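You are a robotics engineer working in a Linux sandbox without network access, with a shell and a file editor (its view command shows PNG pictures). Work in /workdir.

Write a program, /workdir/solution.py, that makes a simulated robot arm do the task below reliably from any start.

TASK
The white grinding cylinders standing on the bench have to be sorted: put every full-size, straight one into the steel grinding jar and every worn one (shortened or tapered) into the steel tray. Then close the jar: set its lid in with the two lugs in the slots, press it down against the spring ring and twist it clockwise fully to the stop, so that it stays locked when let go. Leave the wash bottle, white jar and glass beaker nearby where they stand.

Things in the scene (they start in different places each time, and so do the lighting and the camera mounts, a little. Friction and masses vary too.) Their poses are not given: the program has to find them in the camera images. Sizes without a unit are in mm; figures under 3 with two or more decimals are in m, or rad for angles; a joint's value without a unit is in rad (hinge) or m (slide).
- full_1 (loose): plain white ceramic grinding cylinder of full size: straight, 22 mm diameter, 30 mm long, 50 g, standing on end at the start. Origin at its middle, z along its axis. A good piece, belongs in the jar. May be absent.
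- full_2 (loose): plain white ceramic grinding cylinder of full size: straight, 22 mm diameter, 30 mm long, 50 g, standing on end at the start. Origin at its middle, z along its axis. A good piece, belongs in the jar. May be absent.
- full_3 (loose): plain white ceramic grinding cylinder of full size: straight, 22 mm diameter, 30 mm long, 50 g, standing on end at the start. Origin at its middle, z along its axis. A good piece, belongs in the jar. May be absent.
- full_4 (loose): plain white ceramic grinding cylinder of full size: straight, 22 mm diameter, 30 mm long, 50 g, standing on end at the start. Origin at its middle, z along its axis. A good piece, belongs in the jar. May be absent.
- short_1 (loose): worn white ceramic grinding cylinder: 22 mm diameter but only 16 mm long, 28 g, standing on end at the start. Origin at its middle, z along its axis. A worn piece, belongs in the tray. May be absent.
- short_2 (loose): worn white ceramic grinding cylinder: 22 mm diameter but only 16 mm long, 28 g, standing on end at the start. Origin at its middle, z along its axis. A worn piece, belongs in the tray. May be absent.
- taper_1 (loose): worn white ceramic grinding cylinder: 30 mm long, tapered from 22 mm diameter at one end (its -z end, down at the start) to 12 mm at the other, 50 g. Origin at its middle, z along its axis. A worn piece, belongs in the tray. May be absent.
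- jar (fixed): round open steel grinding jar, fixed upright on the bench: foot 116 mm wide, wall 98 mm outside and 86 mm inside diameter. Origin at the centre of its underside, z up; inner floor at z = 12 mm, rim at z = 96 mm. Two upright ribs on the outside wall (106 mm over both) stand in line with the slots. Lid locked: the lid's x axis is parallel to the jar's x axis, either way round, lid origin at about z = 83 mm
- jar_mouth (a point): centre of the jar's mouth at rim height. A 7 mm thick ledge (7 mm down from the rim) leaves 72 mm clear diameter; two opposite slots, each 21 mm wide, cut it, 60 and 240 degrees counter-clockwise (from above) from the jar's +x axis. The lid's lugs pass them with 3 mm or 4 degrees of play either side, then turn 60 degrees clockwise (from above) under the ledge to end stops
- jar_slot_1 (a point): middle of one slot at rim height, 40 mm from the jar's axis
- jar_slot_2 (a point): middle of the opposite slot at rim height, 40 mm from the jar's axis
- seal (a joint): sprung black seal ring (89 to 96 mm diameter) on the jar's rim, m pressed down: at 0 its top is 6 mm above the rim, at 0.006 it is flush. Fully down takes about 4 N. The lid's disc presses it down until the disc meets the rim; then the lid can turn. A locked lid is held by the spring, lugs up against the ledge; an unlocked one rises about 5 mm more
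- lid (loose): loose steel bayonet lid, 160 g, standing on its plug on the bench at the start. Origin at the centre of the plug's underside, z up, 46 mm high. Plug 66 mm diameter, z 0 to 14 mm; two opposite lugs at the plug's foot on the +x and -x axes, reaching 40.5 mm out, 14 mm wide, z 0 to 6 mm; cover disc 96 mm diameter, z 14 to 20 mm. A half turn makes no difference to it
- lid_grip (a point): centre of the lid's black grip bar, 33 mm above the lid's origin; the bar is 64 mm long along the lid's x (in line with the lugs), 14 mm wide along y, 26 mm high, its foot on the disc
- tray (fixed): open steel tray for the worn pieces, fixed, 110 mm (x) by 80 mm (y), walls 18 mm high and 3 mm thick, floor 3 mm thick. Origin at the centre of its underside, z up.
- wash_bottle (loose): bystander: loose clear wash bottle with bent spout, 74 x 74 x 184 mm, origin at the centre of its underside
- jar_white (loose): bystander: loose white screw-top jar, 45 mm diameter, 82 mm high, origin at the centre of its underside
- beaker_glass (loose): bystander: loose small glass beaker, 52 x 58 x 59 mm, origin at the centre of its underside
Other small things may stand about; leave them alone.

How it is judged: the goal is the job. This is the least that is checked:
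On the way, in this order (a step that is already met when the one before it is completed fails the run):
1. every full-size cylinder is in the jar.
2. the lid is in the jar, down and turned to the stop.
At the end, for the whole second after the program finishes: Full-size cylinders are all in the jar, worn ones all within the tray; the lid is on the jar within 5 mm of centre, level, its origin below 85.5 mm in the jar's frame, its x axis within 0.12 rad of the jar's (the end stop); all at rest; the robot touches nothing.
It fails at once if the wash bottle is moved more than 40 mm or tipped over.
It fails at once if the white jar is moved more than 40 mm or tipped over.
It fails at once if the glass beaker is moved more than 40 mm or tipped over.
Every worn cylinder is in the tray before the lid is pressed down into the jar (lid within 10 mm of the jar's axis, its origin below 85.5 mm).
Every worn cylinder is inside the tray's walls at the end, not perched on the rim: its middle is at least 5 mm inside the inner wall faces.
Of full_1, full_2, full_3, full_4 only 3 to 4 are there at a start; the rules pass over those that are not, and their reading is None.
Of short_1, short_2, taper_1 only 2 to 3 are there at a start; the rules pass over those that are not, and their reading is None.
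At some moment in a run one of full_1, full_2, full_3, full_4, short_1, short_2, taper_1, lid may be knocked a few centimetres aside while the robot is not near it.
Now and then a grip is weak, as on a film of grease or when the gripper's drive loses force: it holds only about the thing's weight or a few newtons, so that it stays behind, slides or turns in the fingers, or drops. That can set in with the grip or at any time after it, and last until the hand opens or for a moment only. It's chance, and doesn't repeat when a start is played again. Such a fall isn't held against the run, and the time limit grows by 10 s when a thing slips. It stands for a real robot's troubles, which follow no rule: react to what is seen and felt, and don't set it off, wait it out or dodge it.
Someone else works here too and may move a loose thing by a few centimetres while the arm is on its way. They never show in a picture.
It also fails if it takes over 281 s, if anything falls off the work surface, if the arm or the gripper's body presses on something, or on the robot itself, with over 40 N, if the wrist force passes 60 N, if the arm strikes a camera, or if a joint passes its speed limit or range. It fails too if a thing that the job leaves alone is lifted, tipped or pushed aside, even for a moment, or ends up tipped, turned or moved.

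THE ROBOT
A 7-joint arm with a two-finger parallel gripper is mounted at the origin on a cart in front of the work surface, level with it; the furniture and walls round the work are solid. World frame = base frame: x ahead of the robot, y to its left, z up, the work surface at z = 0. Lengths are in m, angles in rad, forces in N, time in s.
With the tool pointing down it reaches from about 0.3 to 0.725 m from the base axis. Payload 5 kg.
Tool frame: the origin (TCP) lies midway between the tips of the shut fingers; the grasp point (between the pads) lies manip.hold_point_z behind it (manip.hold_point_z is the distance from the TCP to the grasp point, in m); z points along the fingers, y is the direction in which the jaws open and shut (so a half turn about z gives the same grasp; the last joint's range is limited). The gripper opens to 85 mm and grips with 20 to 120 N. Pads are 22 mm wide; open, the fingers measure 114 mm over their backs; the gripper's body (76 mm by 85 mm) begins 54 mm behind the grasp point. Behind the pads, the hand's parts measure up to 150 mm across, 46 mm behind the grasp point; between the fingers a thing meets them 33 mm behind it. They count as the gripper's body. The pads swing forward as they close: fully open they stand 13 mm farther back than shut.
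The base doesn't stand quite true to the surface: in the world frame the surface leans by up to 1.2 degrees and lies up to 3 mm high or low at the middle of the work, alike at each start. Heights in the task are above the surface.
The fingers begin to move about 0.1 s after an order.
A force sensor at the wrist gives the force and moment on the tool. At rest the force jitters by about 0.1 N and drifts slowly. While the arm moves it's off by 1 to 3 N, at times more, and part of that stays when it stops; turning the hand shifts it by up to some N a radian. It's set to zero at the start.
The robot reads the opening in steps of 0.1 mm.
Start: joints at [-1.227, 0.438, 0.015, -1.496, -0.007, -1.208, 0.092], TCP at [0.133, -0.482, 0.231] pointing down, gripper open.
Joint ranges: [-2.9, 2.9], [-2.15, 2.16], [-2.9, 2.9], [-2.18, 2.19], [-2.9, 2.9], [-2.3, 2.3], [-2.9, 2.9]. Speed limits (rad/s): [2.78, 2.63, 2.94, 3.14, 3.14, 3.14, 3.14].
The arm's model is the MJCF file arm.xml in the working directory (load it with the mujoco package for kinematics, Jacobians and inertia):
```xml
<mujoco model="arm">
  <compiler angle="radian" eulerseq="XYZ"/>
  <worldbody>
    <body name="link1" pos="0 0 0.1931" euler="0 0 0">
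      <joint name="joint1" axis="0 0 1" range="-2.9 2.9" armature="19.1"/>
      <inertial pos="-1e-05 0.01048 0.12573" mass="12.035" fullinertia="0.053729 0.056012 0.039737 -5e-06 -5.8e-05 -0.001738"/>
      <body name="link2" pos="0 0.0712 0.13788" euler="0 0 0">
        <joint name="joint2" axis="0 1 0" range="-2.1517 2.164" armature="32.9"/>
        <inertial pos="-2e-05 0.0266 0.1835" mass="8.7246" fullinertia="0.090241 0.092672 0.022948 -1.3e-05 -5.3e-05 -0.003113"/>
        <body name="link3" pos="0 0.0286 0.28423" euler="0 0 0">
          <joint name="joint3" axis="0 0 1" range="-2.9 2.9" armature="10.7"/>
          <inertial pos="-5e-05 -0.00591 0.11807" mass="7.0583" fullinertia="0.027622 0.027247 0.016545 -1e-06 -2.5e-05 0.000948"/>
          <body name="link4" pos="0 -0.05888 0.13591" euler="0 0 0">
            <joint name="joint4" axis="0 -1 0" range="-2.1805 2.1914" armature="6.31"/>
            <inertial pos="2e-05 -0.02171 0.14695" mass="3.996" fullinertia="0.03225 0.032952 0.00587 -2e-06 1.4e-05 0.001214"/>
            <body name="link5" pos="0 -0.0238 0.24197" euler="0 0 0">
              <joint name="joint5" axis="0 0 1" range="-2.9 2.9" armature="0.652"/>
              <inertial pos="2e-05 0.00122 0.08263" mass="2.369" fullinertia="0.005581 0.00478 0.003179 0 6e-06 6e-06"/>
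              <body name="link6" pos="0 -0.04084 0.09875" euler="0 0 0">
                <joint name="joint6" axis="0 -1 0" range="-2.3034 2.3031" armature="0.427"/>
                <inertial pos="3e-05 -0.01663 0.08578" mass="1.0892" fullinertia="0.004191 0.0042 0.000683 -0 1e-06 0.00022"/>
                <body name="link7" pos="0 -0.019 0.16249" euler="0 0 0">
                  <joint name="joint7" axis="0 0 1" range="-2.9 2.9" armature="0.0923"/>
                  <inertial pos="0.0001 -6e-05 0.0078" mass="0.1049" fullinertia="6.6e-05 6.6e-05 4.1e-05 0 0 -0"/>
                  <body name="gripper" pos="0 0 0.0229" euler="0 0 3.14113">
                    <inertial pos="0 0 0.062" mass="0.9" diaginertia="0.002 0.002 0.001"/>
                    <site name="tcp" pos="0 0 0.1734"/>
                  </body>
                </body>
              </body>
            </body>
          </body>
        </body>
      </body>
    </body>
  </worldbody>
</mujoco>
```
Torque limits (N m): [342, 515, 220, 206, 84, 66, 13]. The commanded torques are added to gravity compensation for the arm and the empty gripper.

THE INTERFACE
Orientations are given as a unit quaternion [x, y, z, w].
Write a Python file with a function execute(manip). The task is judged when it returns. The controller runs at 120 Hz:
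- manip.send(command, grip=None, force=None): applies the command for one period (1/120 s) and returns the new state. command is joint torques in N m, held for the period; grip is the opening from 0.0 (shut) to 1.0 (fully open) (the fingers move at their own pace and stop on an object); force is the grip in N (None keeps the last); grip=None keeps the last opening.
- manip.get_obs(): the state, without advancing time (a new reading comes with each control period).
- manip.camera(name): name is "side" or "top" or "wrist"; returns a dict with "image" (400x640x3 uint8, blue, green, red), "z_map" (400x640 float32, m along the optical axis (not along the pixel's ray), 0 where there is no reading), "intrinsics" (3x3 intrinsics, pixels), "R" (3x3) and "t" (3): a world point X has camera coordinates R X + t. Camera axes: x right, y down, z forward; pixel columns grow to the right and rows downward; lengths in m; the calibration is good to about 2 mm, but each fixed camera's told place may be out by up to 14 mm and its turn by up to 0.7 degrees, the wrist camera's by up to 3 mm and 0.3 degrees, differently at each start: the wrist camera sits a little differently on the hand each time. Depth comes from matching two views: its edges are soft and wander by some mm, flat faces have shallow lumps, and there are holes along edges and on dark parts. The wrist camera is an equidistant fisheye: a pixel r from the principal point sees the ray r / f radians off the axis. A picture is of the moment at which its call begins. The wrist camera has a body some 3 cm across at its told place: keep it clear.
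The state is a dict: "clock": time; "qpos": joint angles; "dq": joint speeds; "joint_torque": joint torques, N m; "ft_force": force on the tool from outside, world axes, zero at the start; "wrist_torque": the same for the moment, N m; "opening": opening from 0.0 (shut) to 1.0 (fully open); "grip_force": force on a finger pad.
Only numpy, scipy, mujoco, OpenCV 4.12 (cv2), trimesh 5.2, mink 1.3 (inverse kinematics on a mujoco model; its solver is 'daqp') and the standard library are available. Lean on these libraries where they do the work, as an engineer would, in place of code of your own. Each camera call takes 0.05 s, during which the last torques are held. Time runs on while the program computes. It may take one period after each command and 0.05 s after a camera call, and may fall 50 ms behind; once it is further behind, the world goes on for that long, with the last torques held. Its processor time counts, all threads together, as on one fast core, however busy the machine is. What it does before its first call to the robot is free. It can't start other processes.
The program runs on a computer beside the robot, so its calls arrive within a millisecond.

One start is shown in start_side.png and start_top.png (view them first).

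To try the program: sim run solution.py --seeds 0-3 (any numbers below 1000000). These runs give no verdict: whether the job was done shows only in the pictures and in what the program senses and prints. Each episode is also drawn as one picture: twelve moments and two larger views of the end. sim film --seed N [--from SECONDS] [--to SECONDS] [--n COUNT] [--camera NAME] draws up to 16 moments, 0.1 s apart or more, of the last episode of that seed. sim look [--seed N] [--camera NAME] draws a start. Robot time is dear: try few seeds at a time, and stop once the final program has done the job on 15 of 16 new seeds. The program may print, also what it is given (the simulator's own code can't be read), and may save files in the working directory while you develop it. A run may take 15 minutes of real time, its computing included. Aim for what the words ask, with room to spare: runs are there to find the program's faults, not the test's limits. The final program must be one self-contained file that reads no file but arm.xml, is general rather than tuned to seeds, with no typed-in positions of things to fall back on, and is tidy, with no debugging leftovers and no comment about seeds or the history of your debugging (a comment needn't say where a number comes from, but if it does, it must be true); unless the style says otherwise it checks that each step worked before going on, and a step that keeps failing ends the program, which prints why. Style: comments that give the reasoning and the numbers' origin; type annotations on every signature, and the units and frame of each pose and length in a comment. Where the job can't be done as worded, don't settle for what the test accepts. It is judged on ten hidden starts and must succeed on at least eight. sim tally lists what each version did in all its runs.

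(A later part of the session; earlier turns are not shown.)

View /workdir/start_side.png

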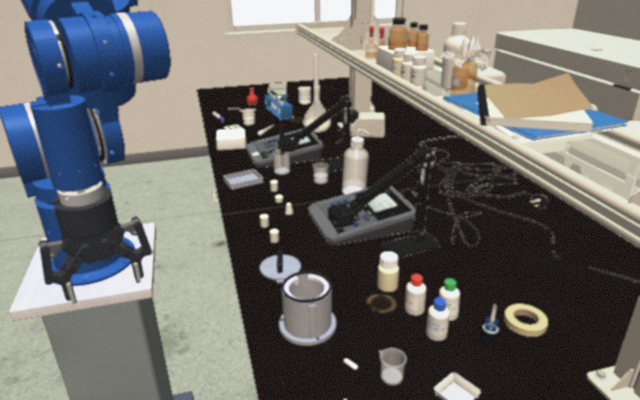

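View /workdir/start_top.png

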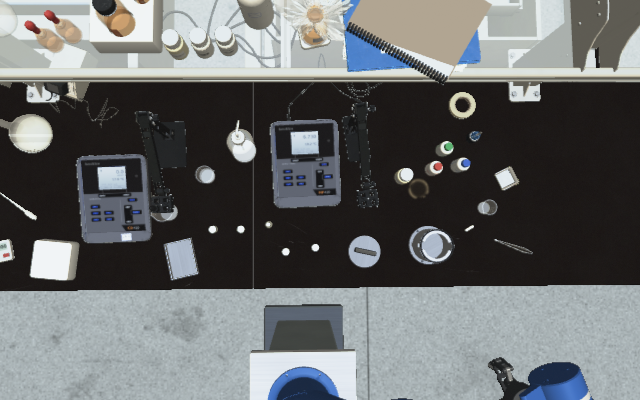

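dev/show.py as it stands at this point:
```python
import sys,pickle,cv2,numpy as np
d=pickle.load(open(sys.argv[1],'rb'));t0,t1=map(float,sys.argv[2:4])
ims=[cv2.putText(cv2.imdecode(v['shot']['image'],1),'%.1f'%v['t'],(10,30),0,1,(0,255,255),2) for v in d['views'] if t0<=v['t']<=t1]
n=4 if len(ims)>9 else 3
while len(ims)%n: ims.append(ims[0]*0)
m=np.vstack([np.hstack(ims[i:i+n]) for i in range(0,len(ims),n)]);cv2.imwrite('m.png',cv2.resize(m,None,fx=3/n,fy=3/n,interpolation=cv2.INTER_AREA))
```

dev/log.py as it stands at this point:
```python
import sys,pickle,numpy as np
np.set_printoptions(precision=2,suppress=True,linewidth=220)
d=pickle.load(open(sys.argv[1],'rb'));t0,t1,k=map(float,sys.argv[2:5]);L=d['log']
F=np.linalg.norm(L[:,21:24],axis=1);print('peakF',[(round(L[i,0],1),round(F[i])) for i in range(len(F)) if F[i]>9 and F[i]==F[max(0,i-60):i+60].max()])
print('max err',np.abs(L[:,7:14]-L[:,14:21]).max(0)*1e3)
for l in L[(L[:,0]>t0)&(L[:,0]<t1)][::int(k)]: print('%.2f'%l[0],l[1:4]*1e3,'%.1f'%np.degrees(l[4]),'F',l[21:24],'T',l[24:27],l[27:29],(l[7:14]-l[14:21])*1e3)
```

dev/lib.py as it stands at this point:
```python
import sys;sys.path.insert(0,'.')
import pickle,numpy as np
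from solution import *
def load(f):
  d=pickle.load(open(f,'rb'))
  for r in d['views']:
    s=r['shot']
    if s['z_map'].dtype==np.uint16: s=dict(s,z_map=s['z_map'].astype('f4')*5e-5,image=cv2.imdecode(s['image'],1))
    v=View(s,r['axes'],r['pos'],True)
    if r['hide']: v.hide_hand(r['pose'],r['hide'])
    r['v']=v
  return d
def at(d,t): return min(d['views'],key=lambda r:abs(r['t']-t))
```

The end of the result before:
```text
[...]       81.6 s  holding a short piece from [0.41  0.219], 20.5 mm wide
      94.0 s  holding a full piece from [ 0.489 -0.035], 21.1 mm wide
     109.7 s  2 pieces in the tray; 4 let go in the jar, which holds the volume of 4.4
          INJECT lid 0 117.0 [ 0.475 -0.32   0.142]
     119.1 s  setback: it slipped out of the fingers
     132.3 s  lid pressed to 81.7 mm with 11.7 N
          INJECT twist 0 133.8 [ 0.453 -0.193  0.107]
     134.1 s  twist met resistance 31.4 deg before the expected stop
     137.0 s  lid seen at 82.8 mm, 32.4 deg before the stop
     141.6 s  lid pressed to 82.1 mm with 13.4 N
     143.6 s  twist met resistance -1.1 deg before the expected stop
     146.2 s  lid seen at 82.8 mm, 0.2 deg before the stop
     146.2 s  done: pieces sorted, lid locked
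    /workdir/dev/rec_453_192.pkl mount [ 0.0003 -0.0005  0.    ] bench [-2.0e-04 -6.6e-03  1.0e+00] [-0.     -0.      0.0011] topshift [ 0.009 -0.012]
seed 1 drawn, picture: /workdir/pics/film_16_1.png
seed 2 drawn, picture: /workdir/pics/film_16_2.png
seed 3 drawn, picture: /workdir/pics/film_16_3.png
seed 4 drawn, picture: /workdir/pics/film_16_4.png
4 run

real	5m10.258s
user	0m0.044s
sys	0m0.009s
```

```bash
cd /workdir; python dev/show.py dev/rec_472_374.pkl 100 147; cp m.png m2.png; python dev/show.py dev/rec_463_374.pkl 131 150;python dev/log.py dev/rec_463_374.pkl 144.3 145.8 6 | cut -c1-110; python dev/log.py dev/rec_453_192.pkl 0 0 6 ; python - <<'E'
import sys;sys.path.insert(0,'dev')
from lib import *
d=load('dev/rec_472_374.pkl');r=at(d,146.9);print(find_lid(r['v'],r['pos'][:2],.15),d['jar'])
d=load('dev/rec_463_374.pkl')
for r in d['views']:
    if 128<r['t']<150:
        for l in find_discs(r['v'],r['pose'][:2],.15):
            A=tool_axes(r['pose']);print(r['t'],l,(l.centre-r['pose'][:3])@A,l.normal@A)
E
```

View /workdir/m2.png

View /workdir/m.png

```text
peakF [(np.float32(15.4), 12), (np.float32(22.0), 11), (np.float32(34.0), 10), (np.float32(44.6), 10), (np.flo
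max err [0.47 0.45 0.46 0.54 1.87 1.86 3.12]
144.31 [ 463.56 -373.48  127.25] -91.4 F [ 0.21  0.05 -1.87] T [-0.   -0.01  0.  ] [11.5 83.3] [-0.18 -0.11 -0
144.36 [ 463.56 -373.48  127.25] -91.4 F [ 0.21  0.03 -1.75] T [-0.   -0.01  0.01] [11.5 83.3] [-0.18 -0.11 -0
144.41 [ 463.56 -373.48  127.23] -91.4 F [ 0.21  0.01 -1.85] T [0.   0.01 0.01] [11.5 83.3] [-0.18 -0.13 -0.07
144.46 [ 463.56 -373.48  127.12] -91.4 F [ 0.2   0.03 -1.81] T [ 0.01  0.   -0.01] [11.5 83.3] [-0.18 -0.25 -0
144.51 [ 463.56 -373.48  126.84] -91.4 F [ 0.44  0.04 -1.86] T [-0.01 -0.01  0.01] [11.5  83.31] [-0.18 -0.2  
144.56 [ 463.56 -373.48  126.37] -91.4 F [ 0.54 -0.07 -2.14] T [ 0.   -0.01  0.  ] [11.5  83.31] [-0.18 -0.01 
144.61 [ 463.56 -373.48  125.73] -91.4 F [ 0.22 -0.17 -2.08] T [ 0.01 -0.01 -0.01] [11.5  83.31] [-0.19  0.08 
144.66 [ 463.56 -373.48  125.  ] -91.4 F [ 0.24 -0.31 -2.02] T [ 0.01 -0.01  0.01] [11.5  83.31] [-0.2   0.08 
144.71 [ 463.56 -373.48  124.25] -91.4 F [ 0.27 -0.32 -1.75] T [-0.    0.01  0.01] [11.5  83.31] [-0.2   0.04 
144.76 [ 463.56 -373.48  123.5 ] -91.4 F [ 0.53 -0.06 -2.06] T [-0.   -0.01 -0.01] [11.5  83.31] [-0.21  0.03 
144.81 [ 463.56 -373.48  122.75] -91.4 F [ 0.15 -0.14 -2.17] T [ 0.01  0.   -0.01] [11.5  83.31] [-0.22  0.03 
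144.86 [ 463.56 -373.48  122.  ] -91.4 F [ 0.1  -0.19 -1.89] T [-0.01 -0.   -0.02] [11.5  83.31] [-0.22  0.02 
144.91 [ 463.56 -373.48  121.25] -91.4 F [ 0.11 -0.1  -1.81] T [ 0.01  0.   -0.  ] [11.5  83.31] [-0.23  0.01 
144.96 [ 463.56 -373.48  120.5 ] -91.4 F [-0.02 -0.23 -1.7 ] T [-0.01 -0.    0.01] [11.5  83.31] [-0.24  0.01 
145.01 [ 463.56 -373.48  119.75] -91.4 F [ 0.1   0.38 -1.68] T [ 0.01 -0.   -0.  ] [11.5  83.31] [-0.25  0.01 
145.06 [ 463.56 -373.48  119.  ] -91.4 F [-0.24 -1.04  0.5 ] T [-0.16  0.09  0.02] [11.5 83.7] [-0.22 -0.02 -0
145.11 [ 463.56 -373.48  118.25] -91.4 F [-0.49 -1.19  0.54] T [-0.19  0.14  0.02] [11.5  83.73] [-0.03 -0.03 
145.16 [ 463.56 -373.48  117.5 ] -91.4 F [-0.49 -1.41  0.8 ] T [-0.21  0.13  0.03] [11.5  83.76] [ 0.04 -0.04 
145.21 [ 463.56 -373.48  116.75] -91.4 F [-0.28 -1.33  0.91] T [-0.24  0.13  0.02] [11.5 83.8] [ 0.04 -0.02 -0
145.26 [ 463.56 -373.48  116.  ] -91.4 F [-0.24 -1.62  1.21] T [-0.25  0.11  0.03] [11.5  83.83] [ 0.03 -0.02 
145.31 [ 463.56 -373.48  115.25] -91.4 F [-0.08 -1.76  1.16] T [-0.27  0.11  0.01] [11.5  83.86] [ 0.02 -0.01 
145.36 [ 463.56 -373.48  114.5 ] -91.4 F [-0.27 -2.04  1.74] T [-0.28  0.09  0.02] [11.5 83.9] [ 0.02 -0.01 -0
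145.41 [ 463.56 -373.48  113.75] -91.4 F [ 0.22 -1.86  2.03] T [-0.29  0.07  0.02] [11.5  83.93] [ 0.01 -0.01 
145.46 [ 463.56 -373.48  113.  ] -91.4 F [ 0.24 -2.9   6.56] T [-0.48  0.07  0.03] [11.5  84.67] [ 0.   -0.02 
145.51 [ 463.53 -373.7   113.01] -91.4 F [-1.68  0.25 18.6 ] T [0.19 0.37 0.03] [11.5  86.15] [ 0.02  0.   -0.
145.56 [ 463.53 -373.7   113.01] -91.4 F [-1.78  0.08 18.47] T [0.15 0.38 0.02] [11.5  86.15] [ 0.03  0.   -0.
145.61 [ 463.53 -373.7   113.01] -91.4 F [-1.85  0.18 18.51] T [0.16 0.39 0.02] [11.5  86.15] [ 0.04  0.01 -0.
145.66 [ 463.53 -373.69  113.01] -91.4 F [-1.79  0.18 18.44] T [0.16 0.4  0.03] [11.5  86.15] [ 0.01  0.   -0.
145.71 [ 463.53 -373.69  113.01] -91.4 F [-1.81  0.1  18.6 ] T [0.17 0.4  0.03] [11.5  86.15] [ 0.01  0.   -0.
145.76 [ 463.53 -373.69  113.01] -91.4 F [-0.34  0.71 -0.6 ] T [0.06 0.03 0.01] [15.05  0.  ] [ 0.02  0.17  0.
peakF [(np.float32(14.4), 11), (np.float32(21.1), 9), (np.float32(30.9), 11), (np.float32(42.0), 11), (np.float32(54.6), 11), (np.float32(65.5), 11), (np.float32(81.5), 11), (np.float32(93.9), 11), (np.float32(114.3), 20), (np.float32(125.1), 22), (np.float32(132.2), 11), (np.float32(132.9), 15), (np.float32(141.4), 17), (np.float32(143.6), 20)]
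max err [0.54 0.43 0.29 0.69 1.25 1.97 2.23]
Lid(centre=array([ 0.45927322, -0.27187095,  0.01991739]), normal=array([1.02673355e-04, 1.63301866e-03, 9.99998661e-01]), yaw=np.float64(-2.6372622534003005)) [ 0.47250345 -0.37444437]
130.15 Lid(centre=array([ 0.39963821, -0.12825122,  0.03901174]), normal=array([-1.54032756e-04, -4.21495782e-04,  9.99999899e-01]), yaw=0.0) [ 0.000981   -0.00049311  0.00528954] [ 8.51934214e-05 -5.79960467e-04 -9.99999828e-01]
135.4333 Lid(centre=array([ 0.44737131, -0.27400209,  0.02009068]), normal=array([8.09905525e-03, 6.84591005e-04, 9.99966968e-01]), yaw=0.0) [ 0.06214506 -0.11951171  0.14990932] [ 8.09905525e-03 -6.84591005e-04 -9.99966968e-01]
135.4333 Lid(centre=array([ 0.44729271, -0.27393294,  0.01984331]), normal=array([5.13445880e-04, 1.97785231e-03, 9.99997912e-01]), yaw=0.0) [ 0.06206646 -0.11958086  0.15015669] [ 5.13445880e-04 -1.97785231e-03 -9.99997912e-01]
135.4333 Lid(centre=array([ 0.46519556, -0.37669017,  0.09557264]), normal=array([6.57083852e-04, 2.56784995e-03, 9.99996487e-01]), yaw=0.0) [ 0.07996932 -0.01682363  0.07442736] [ 6.57083852e-04 -2.56784995e-03 -9.99996487e-01]
136.2833 Lid(centre=array([ 0.44721202, -0.27327524,  0.01975285]), normal=array([ 2.46432886e-04, -1.04386831e-03,  9.99999425e-01]), yaw=0.0) [ 0.07879752 -0.01911738  0.13024715] [ 2.46432886e-04  1.04386831e-03 -9.99999425e-01]
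136.2833 Lid(centre=array([ 0.46473381, -0.37153577,  0.09515589]), normal=array([-1.11394903e-02, -8.81342798e-04,  9.99937566e-01]), yaw=0.0) [0.09631932 0.07914316 0.05484411] [-1.11394903e-02  8.81342798e-04 -9.99937566e-01]
137.6833 Lid(centre=array([ 0.44741594, -0.27375322,  0.01960164]), normal=array([3.14823180e-03, 9.72213247e-04, 9.99994572e-01]), yaw=0.0) [ 5.01207864e-04 -9.81935405e-05  5.96255929e-02] [-2.70395172e-04 -3.28381615e-03 -9.99994572e-01]
137.6833 Lid(centre=array([ 0.44733383, -0.27381983,  0.01968899]), normal=array([-3.75190333e-03, -9.82460828e-04,  9.99992479e-01]), yaw=0.0) [ 5.48539945e-04 -3.64719947e-06  5.95382458e-02] [ 1.50215110e-04  3.87549265e-03 -9.99992479e-01]
141.3 Lid(centre=array([ 0.44732249, -0.27354585,  0.03896373]), normal=array([-1.53055072e-04, -1.40657210e-03,  9.99998999e-01]), yaw=0.0) [ 2.84369528e-04 -5.19647709e-05  5.38819931e-03] [ 2.62942079e-04  5.09115494e-04 -9.99999836e-01]
143.2417 Lid(centre=array([ 0.46387764, -0.37454116,  0.13718217]), normal=array([ 2.04913083e-03, -6.49183568e-04,  9.99997690e-01]), yaw=0.0) [ 0.00066485 -0.00020121  0.00522765] [ 8.68642949e-04 -1.64658372e-03 -9.99998267e-01]
148.9583 Lid(centre=array([ 0.46336834, -0.37355916,  0.10762818]), normal=array([-8.49576715e-04,  1.20620797e-03,  9.99998912e-01]), yaw=0.0) [ 0.07879494 -0.01853226  0.06237182] [-8.49576715e-04 -1.20620797e-03 -9.99998912e-01]
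```

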